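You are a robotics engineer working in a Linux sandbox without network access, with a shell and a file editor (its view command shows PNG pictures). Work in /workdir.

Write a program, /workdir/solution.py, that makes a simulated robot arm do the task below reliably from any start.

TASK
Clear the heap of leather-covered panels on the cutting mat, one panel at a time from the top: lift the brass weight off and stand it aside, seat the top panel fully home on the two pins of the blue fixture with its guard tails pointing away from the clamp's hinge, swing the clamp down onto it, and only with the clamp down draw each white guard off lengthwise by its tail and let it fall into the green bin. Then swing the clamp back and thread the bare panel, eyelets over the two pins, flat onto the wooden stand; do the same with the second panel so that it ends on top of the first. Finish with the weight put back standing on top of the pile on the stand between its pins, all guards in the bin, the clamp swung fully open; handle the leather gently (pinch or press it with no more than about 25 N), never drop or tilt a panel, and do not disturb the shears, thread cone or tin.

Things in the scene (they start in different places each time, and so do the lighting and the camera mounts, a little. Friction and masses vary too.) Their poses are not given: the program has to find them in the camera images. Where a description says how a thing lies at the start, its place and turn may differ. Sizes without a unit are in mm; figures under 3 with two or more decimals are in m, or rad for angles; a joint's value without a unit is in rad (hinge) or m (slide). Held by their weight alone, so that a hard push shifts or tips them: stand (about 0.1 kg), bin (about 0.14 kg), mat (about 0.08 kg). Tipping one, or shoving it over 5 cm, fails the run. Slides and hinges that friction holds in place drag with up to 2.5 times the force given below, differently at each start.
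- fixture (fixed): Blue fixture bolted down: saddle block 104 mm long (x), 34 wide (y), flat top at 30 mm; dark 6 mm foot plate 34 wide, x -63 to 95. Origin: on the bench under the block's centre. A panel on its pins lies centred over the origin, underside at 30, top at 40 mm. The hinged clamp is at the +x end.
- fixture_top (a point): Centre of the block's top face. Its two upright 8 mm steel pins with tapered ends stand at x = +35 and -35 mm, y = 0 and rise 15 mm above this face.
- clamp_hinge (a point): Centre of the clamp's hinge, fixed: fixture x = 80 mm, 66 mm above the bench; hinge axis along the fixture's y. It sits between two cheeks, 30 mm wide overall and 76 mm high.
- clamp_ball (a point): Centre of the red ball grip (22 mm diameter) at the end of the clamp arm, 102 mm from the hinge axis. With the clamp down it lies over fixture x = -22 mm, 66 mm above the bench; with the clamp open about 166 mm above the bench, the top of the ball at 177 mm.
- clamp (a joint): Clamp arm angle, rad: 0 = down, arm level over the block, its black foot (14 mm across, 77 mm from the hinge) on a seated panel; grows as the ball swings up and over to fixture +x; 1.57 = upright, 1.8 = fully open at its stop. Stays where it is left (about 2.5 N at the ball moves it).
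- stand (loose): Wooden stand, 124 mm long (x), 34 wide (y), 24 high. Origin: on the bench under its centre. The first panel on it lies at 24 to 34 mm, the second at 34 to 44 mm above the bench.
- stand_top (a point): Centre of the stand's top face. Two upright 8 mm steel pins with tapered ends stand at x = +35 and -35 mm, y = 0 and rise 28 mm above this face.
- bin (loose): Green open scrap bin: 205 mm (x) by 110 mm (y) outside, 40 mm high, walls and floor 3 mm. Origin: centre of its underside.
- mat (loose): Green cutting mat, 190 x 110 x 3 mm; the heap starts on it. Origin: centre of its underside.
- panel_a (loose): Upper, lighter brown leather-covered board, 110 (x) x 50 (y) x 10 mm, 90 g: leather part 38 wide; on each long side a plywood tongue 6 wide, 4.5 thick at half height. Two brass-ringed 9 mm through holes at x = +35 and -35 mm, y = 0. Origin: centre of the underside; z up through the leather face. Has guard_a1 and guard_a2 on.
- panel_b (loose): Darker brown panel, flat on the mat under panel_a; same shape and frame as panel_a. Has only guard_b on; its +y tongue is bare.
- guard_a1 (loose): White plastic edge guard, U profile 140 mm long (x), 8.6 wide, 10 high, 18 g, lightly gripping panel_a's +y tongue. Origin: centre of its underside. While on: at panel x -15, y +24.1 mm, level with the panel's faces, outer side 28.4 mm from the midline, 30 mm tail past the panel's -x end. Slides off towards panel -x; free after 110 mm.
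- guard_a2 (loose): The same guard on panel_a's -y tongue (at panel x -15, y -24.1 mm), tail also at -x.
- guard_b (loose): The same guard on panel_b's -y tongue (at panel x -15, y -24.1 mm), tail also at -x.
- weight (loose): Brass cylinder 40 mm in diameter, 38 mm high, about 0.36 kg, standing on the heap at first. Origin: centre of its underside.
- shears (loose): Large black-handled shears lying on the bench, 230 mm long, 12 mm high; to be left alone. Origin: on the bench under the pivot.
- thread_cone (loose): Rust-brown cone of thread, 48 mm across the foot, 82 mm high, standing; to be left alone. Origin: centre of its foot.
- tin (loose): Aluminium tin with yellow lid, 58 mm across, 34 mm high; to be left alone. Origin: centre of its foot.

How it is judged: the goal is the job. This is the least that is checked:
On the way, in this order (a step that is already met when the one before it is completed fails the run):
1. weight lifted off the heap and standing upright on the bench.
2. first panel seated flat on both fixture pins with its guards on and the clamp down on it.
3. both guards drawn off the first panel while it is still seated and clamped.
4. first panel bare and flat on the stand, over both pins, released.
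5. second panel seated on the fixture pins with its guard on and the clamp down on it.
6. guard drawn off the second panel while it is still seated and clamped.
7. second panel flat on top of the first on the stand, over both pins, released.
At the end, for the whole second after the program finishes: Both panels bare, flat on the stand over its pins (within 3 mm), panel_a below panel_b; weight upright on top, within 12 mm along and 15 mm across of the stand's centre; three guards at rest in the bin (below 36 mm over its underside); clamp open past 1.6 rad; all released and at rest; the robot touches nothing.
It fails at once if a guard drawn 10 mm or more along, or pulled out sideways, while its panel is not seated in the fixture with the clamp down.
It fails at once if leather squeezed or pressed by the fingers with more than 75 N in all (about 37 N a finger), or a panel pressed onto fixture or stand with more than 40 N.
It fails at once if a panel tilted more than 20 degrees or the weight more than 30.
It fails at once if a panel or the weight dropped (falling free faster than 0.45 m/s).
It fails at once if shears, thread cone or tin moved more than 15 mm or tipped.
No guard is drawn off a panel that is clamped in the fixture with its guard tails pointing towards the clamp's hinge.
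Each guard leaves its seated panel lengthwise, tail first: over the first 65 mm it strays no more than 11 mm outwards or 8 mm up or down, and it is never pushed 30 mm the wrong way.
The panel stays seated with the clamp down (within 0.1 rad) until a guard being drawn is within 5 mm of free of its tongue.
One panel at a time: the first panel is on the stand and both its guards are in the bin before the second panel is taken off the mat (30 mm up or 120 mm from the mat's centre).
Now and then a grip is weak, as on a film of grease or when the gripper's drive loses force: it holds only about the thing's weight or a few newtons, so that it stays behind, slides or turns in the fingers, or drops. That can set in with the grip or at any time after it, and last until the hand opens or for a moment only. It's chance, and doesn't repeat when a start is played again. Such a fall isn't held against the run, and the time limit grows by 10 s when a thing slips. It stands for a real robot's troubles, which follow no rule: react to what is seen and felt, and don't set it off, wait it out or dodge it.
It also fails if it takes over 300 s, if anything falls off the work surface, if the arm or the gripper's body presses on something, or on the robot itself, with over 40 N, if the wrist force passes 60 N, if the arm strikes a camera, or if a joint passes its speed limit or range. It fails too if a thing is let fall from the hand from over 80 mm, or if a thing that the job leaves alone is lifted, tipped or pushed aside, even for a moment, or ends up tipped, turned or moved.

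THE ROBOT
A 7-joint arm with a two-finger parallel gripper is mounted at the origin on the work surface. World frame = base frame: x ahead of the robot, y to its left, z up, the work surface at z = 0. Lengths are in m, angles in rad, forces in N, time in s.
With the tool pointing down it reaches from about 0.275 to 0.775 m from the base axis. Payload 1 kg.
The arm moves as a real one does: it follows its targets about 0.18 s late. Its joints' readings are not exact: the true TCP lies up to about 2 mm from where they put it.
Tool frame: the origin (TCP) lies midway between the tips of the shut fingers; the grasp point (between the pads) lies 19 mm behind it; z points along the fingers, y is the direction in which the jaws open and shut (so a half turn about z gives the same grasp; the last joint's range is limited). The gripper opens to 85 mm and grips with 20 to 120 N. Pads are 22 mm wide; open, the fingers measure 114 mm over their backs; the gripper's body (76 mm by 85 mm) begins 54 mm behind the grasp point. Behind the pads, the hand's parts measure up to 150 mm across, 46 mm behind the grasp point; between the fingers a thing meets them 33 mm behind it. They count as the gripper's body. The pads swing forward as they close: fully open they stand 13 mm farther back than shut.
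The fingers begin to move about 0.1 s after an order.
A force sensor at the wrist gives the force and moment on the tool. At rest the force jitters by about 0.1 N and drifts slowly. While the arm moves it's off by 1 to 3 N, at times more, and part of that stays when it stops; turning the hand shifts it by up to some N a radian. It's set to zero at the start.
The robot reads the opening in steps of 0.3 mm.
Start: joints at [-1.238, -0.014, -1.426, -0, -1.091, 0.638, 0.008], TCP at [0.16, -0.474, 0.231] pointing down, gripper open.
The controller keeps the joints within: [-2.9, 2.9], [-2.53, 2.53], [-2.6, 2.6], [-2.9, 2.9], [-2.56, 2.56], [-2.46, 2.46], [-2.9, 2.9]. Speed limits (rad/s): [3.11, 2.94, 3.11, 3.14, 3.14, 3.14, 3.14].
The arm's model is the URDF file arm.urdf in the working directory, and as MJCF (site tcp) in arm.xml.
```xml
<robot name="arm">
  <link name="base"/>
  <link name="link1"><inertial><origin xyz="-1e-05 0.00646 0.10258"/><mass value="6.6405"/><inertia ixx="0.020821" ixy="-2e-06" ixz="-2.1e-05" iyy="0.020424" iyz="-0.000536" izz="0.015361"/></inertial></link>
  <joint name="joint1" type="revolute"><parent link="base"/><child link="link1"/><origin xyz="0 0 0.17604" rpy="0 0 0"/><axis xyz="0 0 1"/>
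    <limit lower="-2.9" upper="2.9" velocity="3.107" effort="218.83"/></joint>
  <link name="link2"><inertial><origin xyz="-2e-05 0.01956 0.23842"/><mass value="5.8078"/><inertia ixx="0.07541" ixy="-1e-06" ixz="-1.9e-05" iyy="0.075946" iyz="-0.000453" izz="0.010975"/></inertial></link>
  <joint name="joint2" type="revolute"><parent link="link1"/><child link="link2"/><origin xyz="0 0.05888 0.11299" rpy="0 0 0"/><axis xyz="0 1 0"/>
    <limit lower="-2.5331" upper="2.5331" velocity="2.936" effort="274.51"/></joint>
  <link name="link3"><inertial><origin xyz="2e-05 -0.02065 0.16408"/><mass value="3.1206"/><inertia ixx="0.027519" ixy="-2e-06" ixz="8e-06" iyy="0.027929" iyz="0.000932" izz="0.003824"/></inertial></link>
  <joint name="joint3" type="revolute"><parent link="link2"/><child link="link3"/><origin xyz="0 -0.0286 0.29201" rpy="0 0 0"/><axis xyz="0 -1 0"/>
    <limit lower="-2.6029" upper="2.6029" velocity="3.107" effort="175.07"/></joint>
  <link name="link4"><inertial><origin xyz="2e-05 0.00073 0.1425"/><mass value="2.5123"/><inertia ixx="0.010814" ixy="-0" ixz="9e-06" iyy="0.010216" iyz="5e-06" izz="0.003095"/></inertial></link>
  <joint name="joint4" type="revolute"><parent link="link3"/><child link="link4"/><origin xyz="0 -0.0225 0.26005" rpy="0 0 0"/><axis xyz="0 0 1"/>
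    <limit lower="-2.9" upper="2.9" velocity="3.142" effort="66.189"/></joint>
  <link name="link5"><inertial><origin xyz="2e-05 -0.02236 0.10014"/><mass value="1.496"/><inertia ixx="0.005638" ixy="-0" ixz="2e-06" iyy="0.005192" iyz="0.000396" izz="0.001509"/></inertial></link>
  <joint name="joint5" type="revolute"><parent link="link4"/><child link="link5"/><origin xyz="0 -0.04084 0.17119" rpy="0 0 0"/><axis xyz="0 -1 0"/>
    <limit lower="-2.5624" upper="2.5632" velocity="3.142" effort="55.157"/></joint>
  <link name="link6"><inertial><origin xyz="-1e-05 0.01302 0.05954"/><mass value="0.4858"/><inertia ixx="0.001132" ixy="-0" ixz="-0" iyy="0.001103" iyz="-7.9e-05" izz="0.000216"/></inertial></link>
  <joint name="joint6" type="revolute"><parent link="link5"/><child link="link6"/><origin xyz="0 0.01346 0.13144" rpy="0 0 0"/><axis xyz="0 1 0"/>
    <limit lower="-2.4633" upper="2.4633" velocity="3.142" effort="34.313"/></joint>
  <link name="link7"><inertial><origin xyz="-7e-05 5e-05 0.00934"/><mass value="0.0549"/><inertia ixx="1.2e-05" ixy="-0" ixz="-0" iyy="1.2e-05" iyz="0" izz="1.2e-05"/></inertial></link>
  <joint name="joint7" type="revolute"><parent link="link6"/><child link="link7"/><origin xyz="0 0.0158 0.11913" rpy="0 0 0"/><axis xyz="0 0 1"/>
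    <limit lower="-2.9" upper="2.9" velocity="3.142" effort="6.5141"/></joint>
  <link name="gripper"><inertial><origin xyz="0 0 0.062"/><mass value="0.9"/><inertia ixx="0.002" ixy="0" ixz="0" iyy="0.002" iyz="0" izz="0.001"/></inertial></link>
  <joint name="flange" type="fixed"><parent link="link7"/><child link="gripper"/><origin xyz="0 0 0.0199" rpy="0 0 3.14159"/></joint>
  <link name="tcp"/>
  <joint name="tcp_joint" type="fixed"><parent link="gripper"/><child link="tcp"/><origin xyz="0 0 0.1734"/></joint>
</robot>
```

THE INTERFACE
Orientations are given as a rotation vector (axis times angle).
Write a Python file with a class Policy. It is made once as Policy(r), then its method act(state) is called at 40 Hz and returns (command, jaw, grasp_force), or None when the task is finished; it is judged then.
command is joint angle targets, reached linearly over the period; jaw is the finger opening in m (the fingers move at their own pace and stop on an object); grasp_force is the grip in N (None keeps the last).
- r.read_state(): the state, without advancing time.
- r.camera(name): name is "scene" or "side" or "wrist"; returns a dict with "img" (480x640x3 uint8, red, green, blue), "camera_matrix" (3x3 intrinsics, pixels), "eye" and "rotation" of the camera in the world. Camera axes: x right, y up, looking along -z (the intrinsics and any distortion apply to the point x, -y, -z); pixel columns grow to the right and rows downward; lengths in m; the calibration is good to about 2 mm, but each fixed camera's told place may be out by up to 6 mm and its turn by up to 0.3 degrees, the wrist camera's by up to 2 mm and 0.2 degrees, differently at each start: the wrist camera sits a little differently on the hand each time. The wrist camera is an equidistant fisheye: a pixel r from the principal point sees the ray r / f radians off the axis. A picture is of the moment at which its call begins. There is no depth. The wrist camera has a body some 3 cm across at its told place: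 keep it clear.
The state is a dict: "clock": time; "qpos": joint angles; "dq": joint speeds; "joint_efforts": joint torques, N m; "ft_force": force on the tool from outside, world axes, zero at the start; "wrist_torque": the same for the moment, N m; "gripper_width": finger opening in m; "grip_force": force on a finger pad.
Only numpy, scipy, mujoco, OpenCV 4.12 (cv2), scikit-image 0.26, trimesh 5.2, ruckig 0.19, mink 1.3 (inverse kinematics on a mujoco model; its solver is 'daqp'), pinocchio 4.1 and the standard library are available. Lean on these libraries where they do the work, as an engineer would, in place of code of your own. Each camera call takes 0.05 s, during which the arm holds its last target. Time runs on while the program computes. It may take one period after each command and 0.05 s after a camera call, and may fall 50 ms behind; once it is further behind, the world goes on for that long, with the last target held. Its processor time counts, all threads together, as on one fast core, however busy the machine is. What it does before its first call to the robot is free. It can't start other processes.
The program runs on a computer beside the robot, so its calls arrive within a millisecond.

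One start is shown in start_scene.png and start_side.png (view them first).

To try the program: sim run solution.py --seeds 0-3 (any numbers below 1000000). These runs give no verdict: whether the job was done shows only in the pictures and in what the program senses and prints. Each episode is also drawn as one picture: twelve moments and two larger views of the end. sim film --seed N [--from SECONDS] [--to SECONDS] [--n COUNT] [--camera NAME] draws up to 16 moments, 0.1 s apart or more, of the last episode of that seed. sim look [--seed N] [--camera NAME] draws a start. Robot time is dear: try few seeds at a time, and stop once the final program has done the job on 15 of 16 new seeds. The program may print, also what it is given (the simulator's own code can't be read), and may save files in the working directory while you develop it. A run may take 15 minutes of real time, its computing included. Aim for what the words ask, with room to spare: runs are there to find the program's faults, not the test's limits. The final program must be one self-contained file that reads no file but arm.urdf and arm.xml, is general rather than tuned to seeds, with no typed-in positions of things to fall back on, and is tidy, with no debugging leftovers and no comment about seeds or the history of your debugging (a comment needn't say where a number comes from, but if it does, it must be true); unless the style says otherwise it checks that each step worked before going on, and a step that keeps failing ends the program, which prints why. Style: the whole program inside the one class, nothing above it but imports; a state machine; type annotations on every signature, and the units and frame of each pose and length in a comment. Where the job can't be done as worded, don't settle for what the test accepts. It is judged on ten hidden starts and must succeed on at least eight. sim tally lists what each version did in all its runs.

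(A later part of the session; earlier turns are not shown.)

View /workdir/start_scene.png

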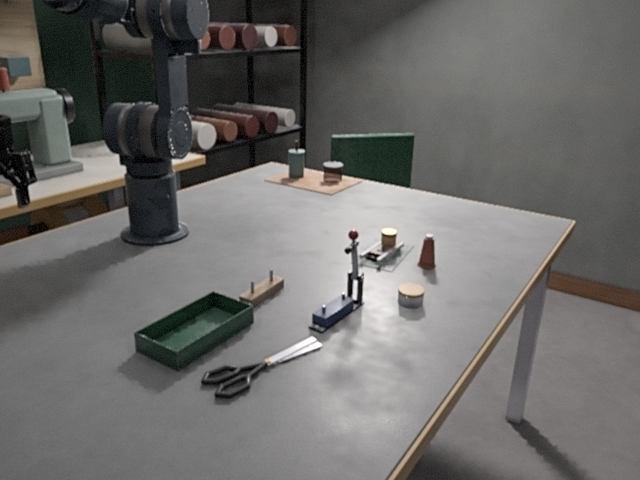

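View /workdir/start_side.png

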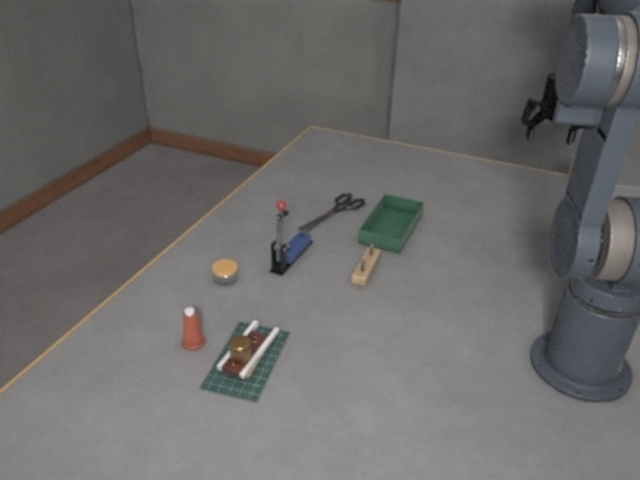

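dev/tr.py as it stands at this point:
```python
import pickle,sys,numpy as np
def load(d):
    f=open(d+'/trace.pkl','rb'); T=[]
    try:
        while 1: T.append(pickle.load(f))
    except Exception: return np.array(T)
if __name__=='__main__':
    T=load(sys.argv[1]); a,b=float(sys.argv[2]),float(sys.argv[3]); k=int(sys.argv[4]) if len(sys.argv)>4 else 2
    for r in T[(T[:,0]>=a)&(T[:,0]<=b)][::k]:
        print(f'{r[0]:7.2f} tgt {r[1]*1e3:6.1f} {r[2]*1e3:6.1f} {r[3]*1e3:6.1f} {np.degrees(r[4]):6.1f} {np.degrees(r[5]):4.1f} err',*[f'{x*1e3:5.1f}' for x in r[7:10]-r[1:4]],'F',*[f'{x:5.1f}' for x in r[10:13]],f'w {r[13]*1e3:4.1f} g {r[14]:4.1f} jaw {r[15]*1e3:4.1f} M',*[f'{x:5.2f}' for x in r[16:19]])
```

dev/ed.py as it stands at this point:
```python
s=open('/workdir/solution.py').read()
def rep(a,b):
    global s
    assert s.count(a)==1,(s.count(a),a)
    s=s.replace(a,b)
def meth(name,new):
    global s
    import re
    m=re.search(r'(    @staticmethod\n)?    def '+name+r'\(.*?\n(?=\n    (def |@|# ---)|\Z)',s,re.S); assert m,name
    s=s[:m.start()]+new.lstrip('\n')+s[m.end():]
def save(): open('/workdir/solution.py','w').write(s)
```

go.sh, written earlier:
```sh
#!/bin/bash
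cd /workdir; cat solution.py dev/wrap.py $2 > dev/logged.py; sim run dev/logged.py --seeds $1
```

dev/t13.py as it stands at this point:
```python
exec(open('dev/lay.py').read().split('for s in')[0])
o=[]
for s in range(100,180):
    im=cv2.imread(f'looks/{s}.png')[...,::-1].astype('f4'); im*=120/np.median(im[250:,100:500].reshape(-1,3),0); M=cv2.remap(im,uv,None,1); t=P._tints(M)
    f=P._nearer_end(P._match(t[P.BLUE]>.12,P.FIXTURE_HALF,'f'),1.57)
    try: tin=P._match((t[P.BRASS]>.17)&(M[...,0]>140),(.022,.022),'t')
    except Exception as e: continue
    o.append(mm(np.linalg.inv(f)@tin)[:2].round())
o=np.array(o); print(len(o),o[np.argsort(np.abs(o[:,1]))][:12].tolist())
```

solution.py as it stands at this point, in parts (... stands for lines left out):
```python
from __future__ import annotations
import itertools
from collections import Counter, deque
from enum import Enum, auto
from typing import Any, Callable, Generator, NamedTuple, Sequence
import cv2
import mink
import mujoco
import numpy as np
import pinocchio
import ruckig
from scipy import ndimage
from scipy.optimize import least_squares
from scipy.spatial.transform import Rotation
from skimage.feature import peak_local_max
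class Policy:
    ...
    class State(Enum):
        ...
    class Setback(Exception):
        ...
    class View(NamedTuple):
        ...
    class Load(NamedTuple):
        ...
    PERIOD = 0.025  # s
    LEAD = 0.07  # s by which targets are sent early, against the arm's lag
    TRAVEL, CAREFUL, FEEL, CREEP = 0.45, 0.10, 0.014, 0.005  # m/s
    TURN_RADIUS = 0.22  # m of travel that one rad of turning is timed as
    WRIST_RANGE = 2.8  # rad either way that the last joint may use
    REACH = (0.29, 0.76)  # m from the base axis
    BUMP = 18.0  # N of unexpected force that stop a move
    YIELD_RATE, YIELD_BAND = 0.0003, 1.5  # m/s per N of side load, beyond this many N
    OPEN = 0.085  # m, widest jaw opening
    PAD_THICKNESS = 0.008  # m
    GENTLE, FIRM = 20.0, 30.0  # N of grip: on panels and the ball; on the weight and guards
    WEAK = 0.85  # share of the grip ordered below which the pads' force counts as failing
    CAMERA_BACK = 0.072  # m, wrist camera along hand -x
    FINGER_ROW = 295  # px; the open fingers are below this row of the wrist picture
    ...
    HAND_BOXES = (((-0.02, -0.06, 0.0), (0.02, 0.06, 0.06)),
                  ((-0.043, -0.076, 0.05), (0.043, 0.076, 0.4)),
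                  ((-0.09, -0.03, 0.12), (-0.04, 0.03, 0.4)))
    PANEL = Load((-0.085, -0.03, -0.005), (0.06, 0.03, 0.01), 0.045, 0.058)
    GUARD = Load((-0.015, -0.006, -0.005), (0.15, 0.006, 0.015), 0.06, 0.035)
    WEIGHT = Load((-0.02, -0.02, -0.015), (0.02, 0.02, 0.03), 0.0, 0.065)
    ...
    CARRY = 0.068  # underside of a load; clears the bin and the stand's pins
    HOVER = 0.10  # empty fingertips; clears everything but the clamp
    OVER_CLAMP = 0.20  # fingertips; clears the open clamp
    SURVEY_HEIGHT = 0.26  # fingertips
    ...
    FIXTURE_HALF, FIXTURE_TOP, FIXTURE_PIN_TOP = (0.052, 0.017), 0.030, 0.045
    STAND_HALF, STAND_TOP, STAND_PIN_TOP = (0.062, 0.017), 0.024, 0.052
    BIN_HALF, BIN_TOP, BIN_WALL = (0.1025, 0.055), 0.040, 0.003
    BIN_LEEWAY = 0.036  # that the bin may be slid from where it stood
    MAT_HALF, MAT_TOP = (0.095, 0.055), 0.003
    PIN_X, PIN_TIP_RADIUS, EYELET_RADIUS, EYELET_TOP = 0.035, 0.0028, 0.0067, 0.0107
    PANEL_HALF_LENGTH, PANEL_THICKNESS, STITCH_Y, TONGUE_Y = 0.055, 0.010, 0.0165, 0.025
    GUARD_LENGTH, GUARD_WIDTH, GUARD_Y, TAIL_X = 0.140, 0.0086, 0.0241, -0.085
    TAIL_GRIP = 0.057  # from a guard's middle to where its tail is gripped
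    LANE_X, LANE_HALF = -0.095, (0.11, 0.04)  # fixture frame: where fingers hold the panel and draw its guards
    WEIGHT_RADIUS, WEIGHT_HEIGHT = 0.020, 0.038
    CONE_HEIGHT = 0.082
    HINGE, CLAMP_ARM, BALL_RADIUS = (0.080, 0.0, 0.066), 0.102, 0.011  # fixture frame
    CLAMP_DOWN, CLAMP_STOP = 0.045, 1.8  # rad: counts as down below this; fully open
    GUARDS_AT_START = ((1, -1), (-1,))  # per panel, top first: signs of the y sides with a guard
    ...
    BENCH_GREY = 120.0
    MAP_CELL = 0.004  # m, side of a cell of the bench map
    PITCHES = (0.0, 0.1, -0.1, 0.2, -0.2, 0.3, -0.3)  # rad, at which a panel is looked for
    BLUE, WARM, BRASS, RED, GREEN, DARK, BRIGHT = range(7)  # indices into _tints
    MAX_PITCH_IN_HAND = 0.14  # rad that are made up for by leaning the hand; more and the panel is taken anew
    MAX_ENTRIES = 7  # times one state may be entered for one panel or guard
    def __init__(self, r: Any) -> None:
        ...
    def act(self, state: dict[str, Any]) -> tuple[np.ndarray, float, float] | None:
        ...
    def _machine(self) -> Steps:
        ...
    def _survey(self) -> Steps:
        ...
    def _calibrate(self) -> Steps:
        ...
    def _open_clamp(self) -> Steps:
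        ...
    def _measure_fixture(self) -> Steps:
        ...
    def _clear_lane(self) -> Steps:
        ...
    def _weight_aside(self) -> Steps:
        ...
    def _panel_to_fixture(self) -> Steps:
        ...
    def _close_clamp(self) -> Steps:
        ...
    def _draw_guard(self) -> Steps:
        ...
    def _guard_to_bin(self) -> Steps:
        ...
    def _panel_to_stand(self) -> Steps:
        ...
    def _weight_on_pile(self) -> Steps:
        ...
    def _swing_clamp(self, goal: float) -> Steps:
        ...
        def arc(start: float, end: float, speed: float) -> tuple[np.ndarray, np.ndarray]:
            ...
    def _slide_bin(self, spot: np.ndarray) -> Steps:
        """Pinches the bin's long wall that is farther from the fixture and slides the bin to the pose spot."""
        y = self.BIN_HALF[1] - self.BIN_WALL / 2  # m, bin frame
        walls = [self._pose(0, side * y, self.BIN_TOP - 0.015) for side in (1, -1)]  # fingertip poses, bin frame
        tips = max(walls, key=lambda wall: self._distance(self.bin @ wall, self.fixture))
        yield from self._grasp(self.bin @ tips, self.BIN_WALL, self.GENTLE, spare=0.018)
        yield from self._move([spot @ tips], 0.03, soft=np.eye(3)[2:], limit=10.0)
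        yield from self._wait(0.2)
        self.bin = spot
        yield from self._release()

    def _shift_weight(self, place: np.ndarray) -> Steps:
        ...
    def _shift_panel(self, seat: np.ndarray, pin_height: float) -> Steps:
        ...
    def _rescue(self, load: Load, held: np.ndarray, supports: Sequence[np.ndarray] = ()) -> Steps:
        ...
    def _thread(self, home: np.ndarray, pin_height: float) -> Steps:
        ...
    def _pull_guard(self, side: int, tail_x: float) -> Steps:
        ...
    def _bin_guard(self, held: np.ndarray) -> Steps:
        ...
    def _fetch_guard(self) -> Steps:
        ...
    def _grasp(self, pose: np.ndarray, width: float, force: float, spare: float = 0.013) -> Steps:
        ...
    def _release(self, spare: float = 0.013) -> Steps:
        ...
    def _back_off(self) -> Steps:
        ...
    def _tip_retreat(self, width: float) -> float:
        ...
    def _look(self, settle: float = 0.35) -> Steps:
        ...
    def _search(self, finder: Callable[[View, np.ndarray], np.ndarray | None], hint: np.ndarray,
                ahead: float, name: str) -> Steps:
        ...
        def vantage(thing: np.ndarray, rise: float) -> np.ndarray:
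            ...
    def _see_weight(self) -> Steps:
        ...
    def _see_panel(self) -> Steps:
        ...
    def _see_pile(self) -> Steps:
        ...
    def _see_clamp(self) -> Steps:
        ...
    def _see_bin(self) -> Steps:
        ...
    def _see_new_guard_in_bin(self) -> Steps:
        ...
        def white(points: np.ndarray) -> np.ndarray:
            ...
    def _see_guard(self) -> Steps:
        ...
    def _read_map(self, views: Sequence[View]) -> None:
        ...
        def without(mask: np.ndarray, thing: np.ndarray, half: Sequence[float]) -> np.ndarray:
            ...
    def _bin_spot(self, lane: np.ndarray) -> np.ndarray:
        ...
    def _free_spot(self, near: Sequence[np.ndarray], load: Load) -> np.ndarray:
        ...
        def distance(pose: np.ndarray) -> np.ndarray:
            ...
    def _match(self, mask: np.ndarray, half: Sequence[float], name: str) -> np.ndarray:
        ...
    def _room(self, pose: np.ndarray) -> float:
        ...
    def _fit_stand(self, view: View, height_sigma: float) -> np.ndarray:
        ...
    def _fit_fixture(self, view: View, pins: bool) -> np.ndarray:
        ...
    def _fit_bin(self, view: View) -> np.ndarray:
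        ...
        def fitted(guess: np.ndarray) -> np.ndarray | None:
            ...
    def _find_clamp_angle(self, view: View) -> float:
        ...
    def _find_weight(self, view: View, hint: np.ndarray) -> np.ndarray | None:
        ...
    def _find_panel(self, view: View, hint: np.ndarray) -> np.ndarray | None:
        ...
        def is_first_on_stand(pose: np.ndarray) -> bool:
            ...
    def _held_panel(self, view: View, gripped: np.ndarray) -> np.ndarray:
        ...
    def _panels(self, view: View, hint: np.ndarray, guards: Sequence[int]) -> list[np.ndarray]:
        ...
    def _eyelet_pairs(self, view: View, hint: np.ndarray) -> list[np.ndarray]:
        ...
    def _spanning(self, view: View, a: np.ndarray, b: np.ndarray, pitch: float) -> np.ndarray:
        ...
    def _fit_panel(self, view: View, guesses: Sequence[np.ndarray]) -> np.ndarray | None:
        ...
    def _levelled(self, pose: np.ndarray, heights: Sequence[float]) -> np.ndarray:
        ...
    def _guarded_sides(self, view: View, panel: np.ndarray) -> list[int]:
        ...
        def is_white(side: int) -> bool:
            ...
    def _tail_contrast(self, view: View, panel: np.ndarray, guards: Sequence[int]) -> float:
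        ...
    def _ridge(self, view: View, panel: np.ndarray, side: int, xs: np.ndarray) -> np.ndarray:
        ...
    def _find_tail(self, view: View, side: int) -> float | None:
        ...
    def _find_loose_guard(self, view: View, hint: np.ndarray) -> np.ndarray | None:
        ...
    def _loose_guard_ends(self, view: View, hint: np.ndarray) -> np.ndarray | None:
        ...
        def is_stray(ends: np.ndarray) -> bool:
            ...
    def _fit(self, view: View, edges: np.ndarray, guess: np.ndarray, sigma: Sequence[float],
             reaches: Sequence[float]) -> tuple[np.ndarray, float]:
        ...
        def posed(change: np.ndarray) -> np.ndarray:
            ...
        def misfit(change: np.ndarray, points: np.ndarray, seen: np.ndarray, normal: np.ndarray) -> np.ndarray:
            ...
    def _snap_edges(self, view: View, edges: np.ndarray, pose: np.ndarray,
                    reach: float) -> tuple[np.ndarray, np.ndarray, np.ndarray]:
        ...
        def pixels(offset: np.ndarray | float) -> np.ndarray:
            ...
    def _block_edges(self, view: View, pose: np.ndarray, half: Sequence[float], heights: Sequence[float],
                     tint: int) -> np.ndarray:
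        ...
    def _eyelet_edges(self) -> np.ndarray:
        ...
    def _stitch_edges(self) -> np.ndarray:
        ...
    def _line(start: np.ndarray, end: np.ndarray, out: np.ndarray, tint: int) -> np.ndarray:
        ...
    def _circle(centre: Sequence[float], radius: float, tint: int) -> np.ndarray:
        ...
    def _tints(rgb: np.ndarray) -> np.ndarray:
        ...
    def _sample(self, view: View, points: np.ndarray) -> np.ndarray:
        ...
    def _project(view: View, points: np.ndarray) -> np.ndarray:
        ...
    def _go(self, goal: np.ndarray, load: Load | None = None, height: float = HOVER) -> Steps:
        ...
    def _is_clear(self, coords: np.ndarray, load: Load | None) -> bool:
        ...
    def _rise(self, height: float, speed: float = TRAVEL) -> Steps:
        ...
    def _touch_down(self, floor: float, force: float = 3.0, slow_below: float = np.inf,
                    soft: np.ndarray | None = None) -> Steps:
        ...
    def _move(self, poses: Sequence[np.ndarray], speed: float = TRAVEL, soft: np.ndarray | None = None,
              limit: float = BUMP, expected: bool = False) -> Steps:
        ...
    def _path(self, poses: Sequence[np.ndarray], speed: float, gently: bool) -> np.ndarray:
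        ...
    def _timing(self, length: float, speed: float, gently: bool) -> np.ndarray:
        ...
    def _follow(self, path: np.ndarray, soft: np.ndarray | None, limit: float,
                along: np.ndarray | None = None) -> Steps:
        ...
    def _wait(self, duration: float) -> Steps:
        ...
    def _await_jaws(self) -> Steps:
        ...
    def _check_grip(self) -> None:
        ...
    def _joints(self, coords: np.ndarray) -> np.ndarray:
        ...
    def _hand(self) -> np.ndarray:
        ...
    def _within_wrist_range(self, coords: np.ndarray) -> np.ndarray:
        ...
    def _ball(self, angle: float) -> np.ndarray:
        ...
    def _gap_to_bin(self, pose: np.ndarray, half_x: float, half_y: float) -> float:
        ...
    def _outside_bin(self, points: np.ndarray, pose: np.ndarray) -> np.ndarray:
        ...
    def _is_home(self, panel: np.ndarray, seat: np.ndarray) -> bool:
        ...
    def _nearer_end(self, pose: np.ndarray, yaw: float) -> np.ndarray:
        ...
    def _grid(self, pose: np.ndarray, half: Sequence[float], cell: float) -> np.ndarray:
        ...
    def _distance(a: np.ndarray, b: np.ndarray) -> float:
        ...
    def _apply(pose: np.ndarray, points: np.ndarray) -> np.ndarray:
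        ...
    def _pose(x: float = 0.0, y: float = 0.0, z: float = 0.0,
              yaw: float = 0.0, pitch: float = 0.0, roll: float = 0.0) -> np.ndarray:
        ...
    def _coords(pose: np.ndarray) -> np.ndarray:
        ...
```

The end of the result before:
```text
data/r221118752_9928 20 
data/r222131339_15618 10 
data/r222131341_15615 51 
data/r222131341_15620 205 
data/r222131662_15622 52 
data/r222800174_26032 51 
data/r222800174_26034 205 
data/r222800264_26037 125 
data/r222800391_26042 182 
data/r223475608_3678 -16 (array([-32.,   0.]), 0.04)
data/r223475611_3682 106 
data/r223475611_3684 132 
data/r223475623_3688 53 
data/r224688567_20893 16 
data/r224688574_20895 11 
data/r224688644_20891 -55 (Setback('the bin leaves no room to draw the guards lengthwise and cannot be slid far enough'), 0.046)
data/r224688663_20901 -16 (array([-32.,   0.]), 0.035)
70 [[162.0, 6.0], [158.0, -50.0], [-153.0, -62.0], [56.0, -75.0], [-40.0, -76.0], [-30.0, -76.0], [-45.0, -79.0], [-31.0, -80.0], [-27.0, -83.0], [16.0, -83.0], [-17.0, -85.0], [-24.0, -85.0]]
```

```bash
cd /workdir && sed -i 's/    o.append(mm(np.linalg.inv(f)@tin)\[:2\].round())/    o.append(np.r_[mm(np.linalg.inv(f)@tin)[:2].round(),s])/; s/^o=np.array(o).*/o=np.array(o); o=o[(o[:,0]<-90)]; o=o[np.argsort(np.abs(o[:,1]))][:6]; print(o); cv2.imwrite("m.png",np.hstack([cv2.imread(f"looks\/{int(s)}.png") for s in o[:3,2]]))/' dev/t13.py && python dev/t13.py
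```

View /workdir/m.png

```text
[[-153.  -62.  152.]
 [-211.  -99.  160.]
 [-129. -115.  122.]
 [-126. -123.  130.]
 [-149. -149.  140.]
 [-103. -167.  118.]]
```

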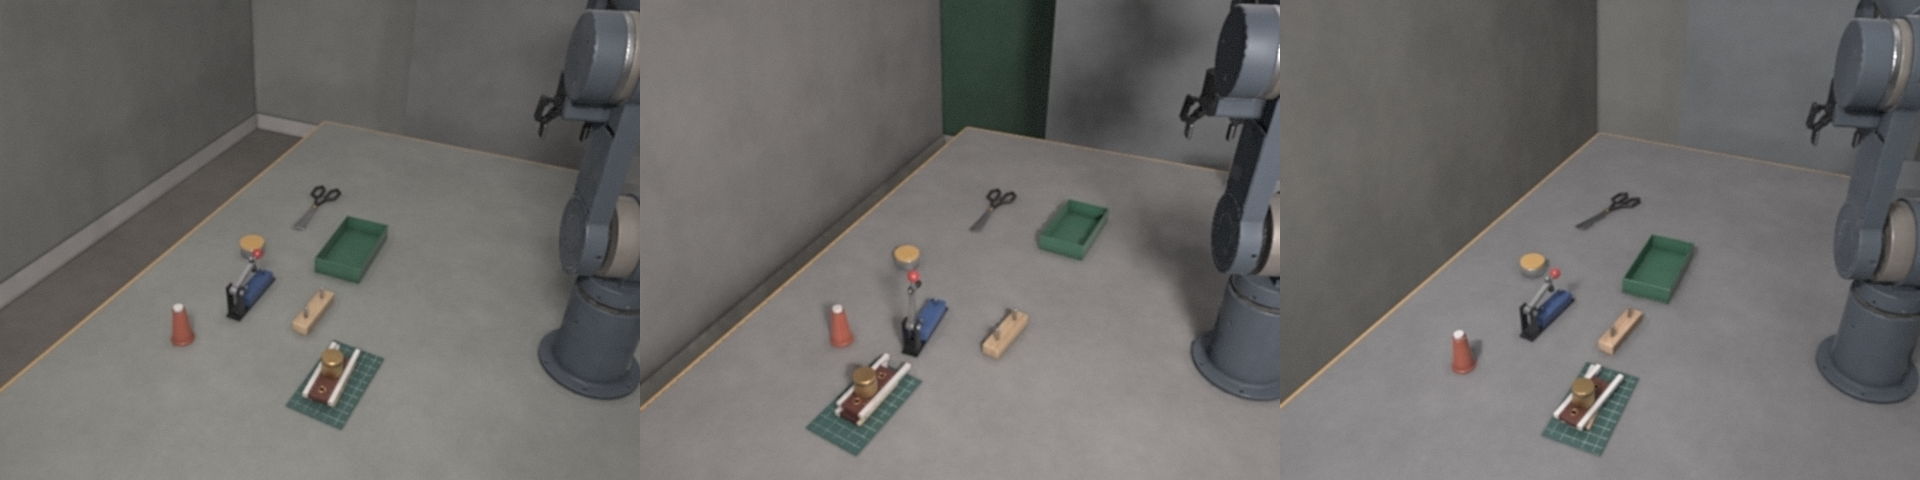

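```bash
cd /workdir && dev/go.sh 22,118,152 2>&1 | cut -c1-220; sim tally | tail -2; grep -h -A8 "== _clear_lane" $(ls -td data/r* | head -3 | sed 's/$/\/log.txt/') | cut -c1-150 | head -70
```

```text
seed 22: ran (68.78 s, 0.73 s of it while the program computed)
  peaks (forces smoothed over 0.04 s; joint_speed as a share of its limit): {'wrist_N': 26.99, 'joint_speed': 0.63}
  printed:
    data/r225713889_32606
    29.0 s, CLEAR_LANE: the hand met something.
    35.3 s, CLEAR_LANE: the hand met something.
    41.6 s, CLEAR_LANE: the hand met something.
    47.8 s, CLEAR_LANE: the hand met something.
    54.1 s, CLEAR_LANE: the hand met something.
    60.3 s, CLEAR_LANE: the hand met something.
    66.6 s, CLEAR_LANE: the hand met something.
    Giving up: CLEAR_LANE keeps failing: the hand met something.
seed 118: ran (37.86 s, 0.83 s of it while the program computed)
  peaks (forces smoothed over 0.04 s; joint_speed as a share of its limit): {'wrist_N': 13.23, 'joint_speed': 0.65}
  printed:
    data/r225713709_32610
    26.7 s, CLEAR_LANE: the bin leaves no room to draw the guards lengthwise and cannot be slid far enough.
    28.2 s, CLEAR_LANE: the bin leaves no room to draw the guards lengthwise and cannot be slid far enough.
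    29.7 s, CLEAR_LANE: the bin leaves no room to draw the guards lengthwise and cannot be slid far enough.
    31.2 s, CLEAR_LANE: the bin leaves no room to draw the guards lengthwise and cannot be slid far enough.
    32.8 s, CLEAR_LANE: the bin leaves no room to draw the guards lengthwise and cannot be slid far enough.
    34.3 s, CLEAR_LANE: the bin leaves no room to draw the guards lengthwise and cannot be slid far enough.
    35.8 s, CLEAR_LANE: the bin leaves no room to draw the guards lengthwise and cannot be slid far enough.
    Giving up: CLEAR_LANE keeps failing: the bin leaves no room to draw the guards lengthwise and cannot be slid far enough.
seed 152: ran (154.74 s, 1.32 s of it while the program computed)
  peaks (forces smoothed over 0.04 s; joint_speed as a share of its limit): {'wrist_N': 16.83, 'joint_speed': 0.62}
  printed:
    data/r225713887_32608
    Job done after 153 s.
seed 22 drawn, picture: /workdir/pics/film_28_22.png
seed 118 drawn, picture: /workdir/pics/film_28_118.png
seed 152 drawn, picture: /workdir/pics/film_28_152.png
3 run
version 14, dev/logged.py: 3 runs, on seeds 22,118,152; peak wrist force 27 N, highest fall 8 mm, largest shift of a thing to be left alone 0 mm
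The program as it stands hasn't run.
  25.2 == _clear_lane
  25.2 == _weight_aside
  28.0   v10 _find_weight [426.7 254.9  23.   88.2  -0.    0. ]
  30.4   grasp 38.8 31.5 [-1.2 -1.7 13.9]
  35.4 == _weight_aside
  36.8   v11 _find_weight [535.2 272.    0.   91.   -0.    0. ]
  36.8 == _panel_to_fixture
  38.1   v12 _find_panel [425.3 268.1  13.   92.4  -0.    0. ]
  40.0   grasp 55.3 21.9 [-1.2 -1.1 10.5]
--
  24.9 == _clear_lane
  26.5   v10 _fit_bin [ 537.9 -257.5    0.    84.8   -0.     0. ]
  28.8   grasp 2.3 24.9 [-1.2  0.7  5.4]
  29.0 == _back_off
  29.9 == _clear_lane
  31.1   v11 _fit_bin [ 538.  -257.4    0.    84.8   -0.     0. ]
  35.1   grasp 2.3 25.0 [-0.9  0.6  5.3]
  35.3 == _back_off
  36.2 == _clear_lane
  37.3   v12 _fit_bin [ 537.9 -257.7    0.    84.9   -0.     0. ]
  41.3   grasp 2.3 25.0 [-1.   0.5  5.1]
  41.6 == _back_off
  42.5 == _clear_lane
  43.6   v13 _fit_bin [ 538.  -257.7    0.    84.8   -0.     0. ]
  47.6   grasp 2.3 24.9 [-1.1  0.8  5.5]
  47.8 == _back_off
  48.7 == _clear_lane
  49.8   v14 _fit_bin [ 537.9 -257.9    0.    84.9   -0.     0. ]
  53.8   grasp 2.3 25.0 [-0.9  0.4  5.3]
  54.1 == _back_off
  55.0 == _clear_lane
  56.1   v15 _fit_bin [ 537.9 -257.9    0.    84.8   -0.     0. ]
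  60.1   grasp 2.3 25.0 [-0.7  1.1  5.1]
  60.3 == _back_off
  61.2 == _clear_lane
  62.3   v16 _fit_bin [ 537.9 -258.1    0.    84.8   -0.     0. ]
  66.3   grasp 2.3 24.9 [-0.8  1.   5.3]
  66.6 == _back_off
--
  25.2 == _clear_lane
  26.7   v10 _fit_bin [ 568.1 -100.8    0.    94.1   -0.     0. ]
  26.7 == _back_off
  27.4 == _clear_lane
  28.2   v11 _fit_bin [ 567.9 -100.9    0.    94.2   -0.     0. ]
  28.2 == _back_off
  28.9 == _clear_lane
  29.7   v12 _fit_bin [ 567.9 -100.9    0.    94.3   -0.     0. ]
  29.7 == _back_off
  30.5 == _clear_lane
  31.2   v13 _fit_bin [ 567.9 -100.9    0.    94.1   -0.     0. ]
  31.2 == _back_off
  32.0 == _clear_lane
  32.8   v14 _fit_bin [ 568.  -100.8    0.    94.2   -0.     0. ]
  32.8 == _back_off
  33.5 == _clear_lane
  34.3   v15 _fit_bin [ 567.8 -100.8    0.    94.3   -0.     0. ]
  34.3 == _back_off
  35.0 == _clear_lane
  35.8   v16 _fit_bin [ 567.9 -100.9    0.    94.3   -0.     0. ]
  35.8 == _back_off
```

```bash
cd /workdir && python dev/tr.py data/r225713889_32606 28.2 29.4 2 | cut -c1-170
```

```text
  28.21 tgt  484.7 -252.6   25.1   84.8  0.0 err  -0.9   0.6  -0.2 F  -0.1  -0.2   0.2 w 21.1 g  0.0 jaw 21.0 M -0.00  0.00 -0.01
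  28.26 tgt  484.7 -252.6   25.1   84.8  0.0 err  -0.4   0.4  -0.1 F  -0.3   0.1   0.5 w 21.1 g  0.0 jaw 21.0 M -0.01 -0.01 -0.01
  28.31 tgt  484.7 -252.6   25.1   84.8  0.0 err  -0.2   0.2  -0.1 F  -0.0  -0.4   0.3 w 21.1 g  0.0 jaw  0.0 M -0.01 -0.01 -0.01
  28.36 tgt  484.7 -252.6   25.1   84.8  0.0 err  -0.1   0.2  -0.1 F  -0.3  -0.0   0.0 w 21.1 g  0.0 jaw  0.0 M -0.01 -0.00 -0.01
  28.41 tgt  484.7 -252.6   25.1   84.8  0.0 err  -0.0   0.2  -0.1 F  -0.2  -0.4   0.1 w 18.4 g  0.0 jaw  0.0 M -0.02 -0.00 -0.01
  28.46 tgt  484.7 -252.6   25.1   84.8  0.0 err  -0.0   0.2  -0.1 F  -0.2  -0.2   0.3 w 11.5 g  0.0 jaw  0.0 M -0.01 -0.00 -0.01
  28.51 tgt  484.7 -252.6   25.1   84.8  0.0 err   0.0   0.1  -0.1 F  -0.2  -0.2   0.1 w  3.9 g  0.0 jaw  0.0 M -0.01 -0.00 -0.01
  28.56 tgt  484.7 -252.6   25.1   84.8  0.0 err   0.1   0.1  -0.1 F  -1.1   0.9   3.4 w  2.3 g 24.5 jaw  0.0 M  0.16  0.15  0.02
  28.61 tgt  484.7 -252.6   25.2   84.8  0.0 err   0.1   0.1  -0.1 F  -1.2   1.0   5.2 w  2.3 g 24.9 jaw  0.0 M  0.16  0.16  0.03
  28.66 tgt  484.7 -252.6   25.2   84.8  0.0 err   0.1   0.1  -0.2 F  -1.3   0.7   5.2 w  2.3 g 24.9 jaw  0.0 M  0.16  0.17  0.02
  28.71 tgt  484.7 -252.6   25.3   84.8  0.0 err   0.1   0.1  -0.2 F  -1.3   0.8   5.4 w  2.3 g 24.9 jaw  0.0 M  0.16  0.17  0.03
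  28.76 tgt  484.7 -252.6   25.3   84.8  0.0 err   0.1   0.1  -0.3 F  -1.2   0.8   5.5 w  2.3 g 24.9 jaw  0.0 M  0.16  0.16  0.02
  28.81 tgt  484.6 -252.6   25.3   84.8  0.0 err   0.1   0.1  -0.3 F  -1.1   0.6   5.3 w  2.3 g 24.9 jaw  0.0 M  0.15  0.16  0.02
  28.86 tgt  484.3 -252.6   25.3   84.8  0.0 err   0.5   0.1  -0.3 F  -1.0   0.7   5.5 w  2.3 g 24.9 jaw  0.0 M  0.16  0.16  0.02
  28.91 tgt  483.5 -252.6   25.3   84.8  0.0 err   1.3   0.1  -0.3 F  -1.0   0.9   5.3 w  2.3 g 24.9 jaw  0.0 M  0.15  0.16  0.02
  28.96 tgt  482.2 -252.6   25.3   84.8  0.0 err   2.5   0.1  -0.2 F   0.6   3.1   7.8 w  2.3 g 25.2 jaw  0.0 M  0.60 -0.12  0.01
  29.01 tgt  484.7 -252.6   25.0   84.8  0.0 err   0.0   0.0   0.0 F   2.4   8.0  22.5 w  2.3 g 27.2 jaw  0.0 M  1.50 -0.45  0.00
  29.06 tgt  484.7 -252.6   25.0   84.8  0.0 err  -0.1  -0.1   0.0 F   3.6   8.3  16.3 w  2.3 g 26.4 jaw 15.3 M  1.59 -0.77  0.00
  29.11 tgt  484.7 -252.6   25.0   84.8  0.0 err  -0.1  -0.1  -0.0 F   3.9   8.5  21.2 w  2.3 g 27.1 jaw 15.3 M  1.59 -0.84 -0.00
  29.16 tgt  484.7 -252.6   25.0   84.8  0.0 err  -0.5  -0.1  -0.3 F  -1.4  -0.3  -1.1 w  4.6 g  0.0 jaw 15.3 M -0.01  0.08 -0.00
  29.21 tgt  484.7 -252.6   25.0   84.8  0.0 err  -0.4  -0.1  -0.3 F  -0.4  -0.2   0.3 w 11.8 g  0.0 jaw 15.3 M -0.01  0.01 -0.01
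  29.26 tgt  484.7 -252.6   25.0   84.8  0.0 err  -0.4  -0.2  -0.3 F   0.2  -0.3   0.6 w 15.1 g  0.0 jaw 15.3 M -0.01 -0.02 -0.01
  29.31 tgt  484.7 -252.6   25.6   84.8  0.0 err  -0.4  -0.2  -0.9 F   0.1  -0.3   0.2 w 15.5 g  0.0 jaw 15.3 M -0.02 -0.01 -0.01
  29.36 tgt  484.7 -252.6   27.9   84.8  0.0 err  -0.4  -0.1  -3.2 F  -0.2  -0.3   0.4 w 15.5 g  0.0 jaw 15.3 M -0.01 -0.00 -0.01
```

```bash
cd /workdir/dev && python - <<'E'
from ed import *
rep("""        yield from self._move([spot @ tips], 0.03, soft=np.eye(3)[2:], limit=10.0)
        yield from self._wait(0.2)
        self.bin = spot
""","""        yield from self._rise(self.target[2] + 0.003, self.FEEL)  # or the stiff arm would jam it on the bench
        yield from self._move([self._pose(z=0.003) @ spot @ tips], 0.03, limit=8.0)
        self.bin = spot
        yield from self._touch_down(tips[2, 3] - 0.001, slow_below=self.target[2])
""")
save()
E
cd ..; sim run solution.py --seeds 22,200-202 2>&1 | cut -c1-220; sim tally | tail -2
```

```text
seed 22: ran (179.42 s, 0.97 s of it while the program computed)
  peaks (forces smoothed over 0.04 s; joint_speed as a share of its limit): {'wrist_N': 28.38, 'joint_speed': 0.63}
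  printed:
    75.3 s, DRAW_GUARD: the grip is weak.
    152.4 s, PANEL_TO_STAND: the grip is weak.
    Job done after 178 s.
seed 200: ran (174.96 s, 0.73 s of it while the program computed)
  peaks (forces smoothed over 0.04 s; joint_speed as a share of its limit): {'wrist_N': 25.12, 'joint_speed': 0.65}
  printed:
    57.5 s, DRAW_GUARD: the grip has gone weak.
    93.5 s, PANEL_TO_STAND: the grip is weak.
    130.7 s, DRAW_GUARD: the grip is weak.
    Job done after 174 s.
seed 201: ran (52.83 s, 4.47 s of it while the program computed)
  peaks (forces smoothed over 0.04 s; joint_speed as a share of its limit): {'wrist_N': 1.27, 'joint_speed': 0.47}
  printed:
    5.3 s, SURVEY: the cone is nowhere to be seen.
    13.0 s, SURVEY: the cone is nowhere to be seen.
    20.3 s, SURVEY: the cone is nowhere to be seen.
    27.7 s, SURVEY: the cone is nowhere to be seen.
    35.1 s, SURVEY: the cone is nowhere to be seen.
    42.6 s, SURVEY: the cone is nowhere to be seen.
    50.2 s, SURVEY: the cone is nowhere to be seen.
    Giving up: SURVEY keeps failing: the cone is nowhere to be seen.
seed 202: ran (175.58 s, 1.13 s of it while the program computed)
  peaks (forces smoothed over 0.04 s; joint_speed as a share of its limit): {'wrist_N': 22.43, 'joint_speed': 0.66}
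  printed:
    68.3 s, DRAW_GUARD: the grip has gone weak.
    148.2 s, PANEL_TO_STAND: the grip has gone weak.
    Job done after 174 s.
seed 22 drawn, picture: /workdir/pics/film_32_22.png
seed 200 drawn, picture: /workdir/pics/film_32_200.png
seed 201 drawn, picture: /workdir/pics/film_32_201.png
seed 202 drawn, picture: /workdir/pics/film_32_202.png
4 run
version 14, dev/logged.py: 3 runs, on seeds 22,118,152; peak wrist force 27 N, highest fall 8 mm, largest shift of a thing to be left alone 0 mm
version 15, solution.py as it stands: 4 runs, on seeds 22,200-202; peak wrist force 28 N, highest fall 10 mm, largest shift of a thing to be left alone 0 mm
```

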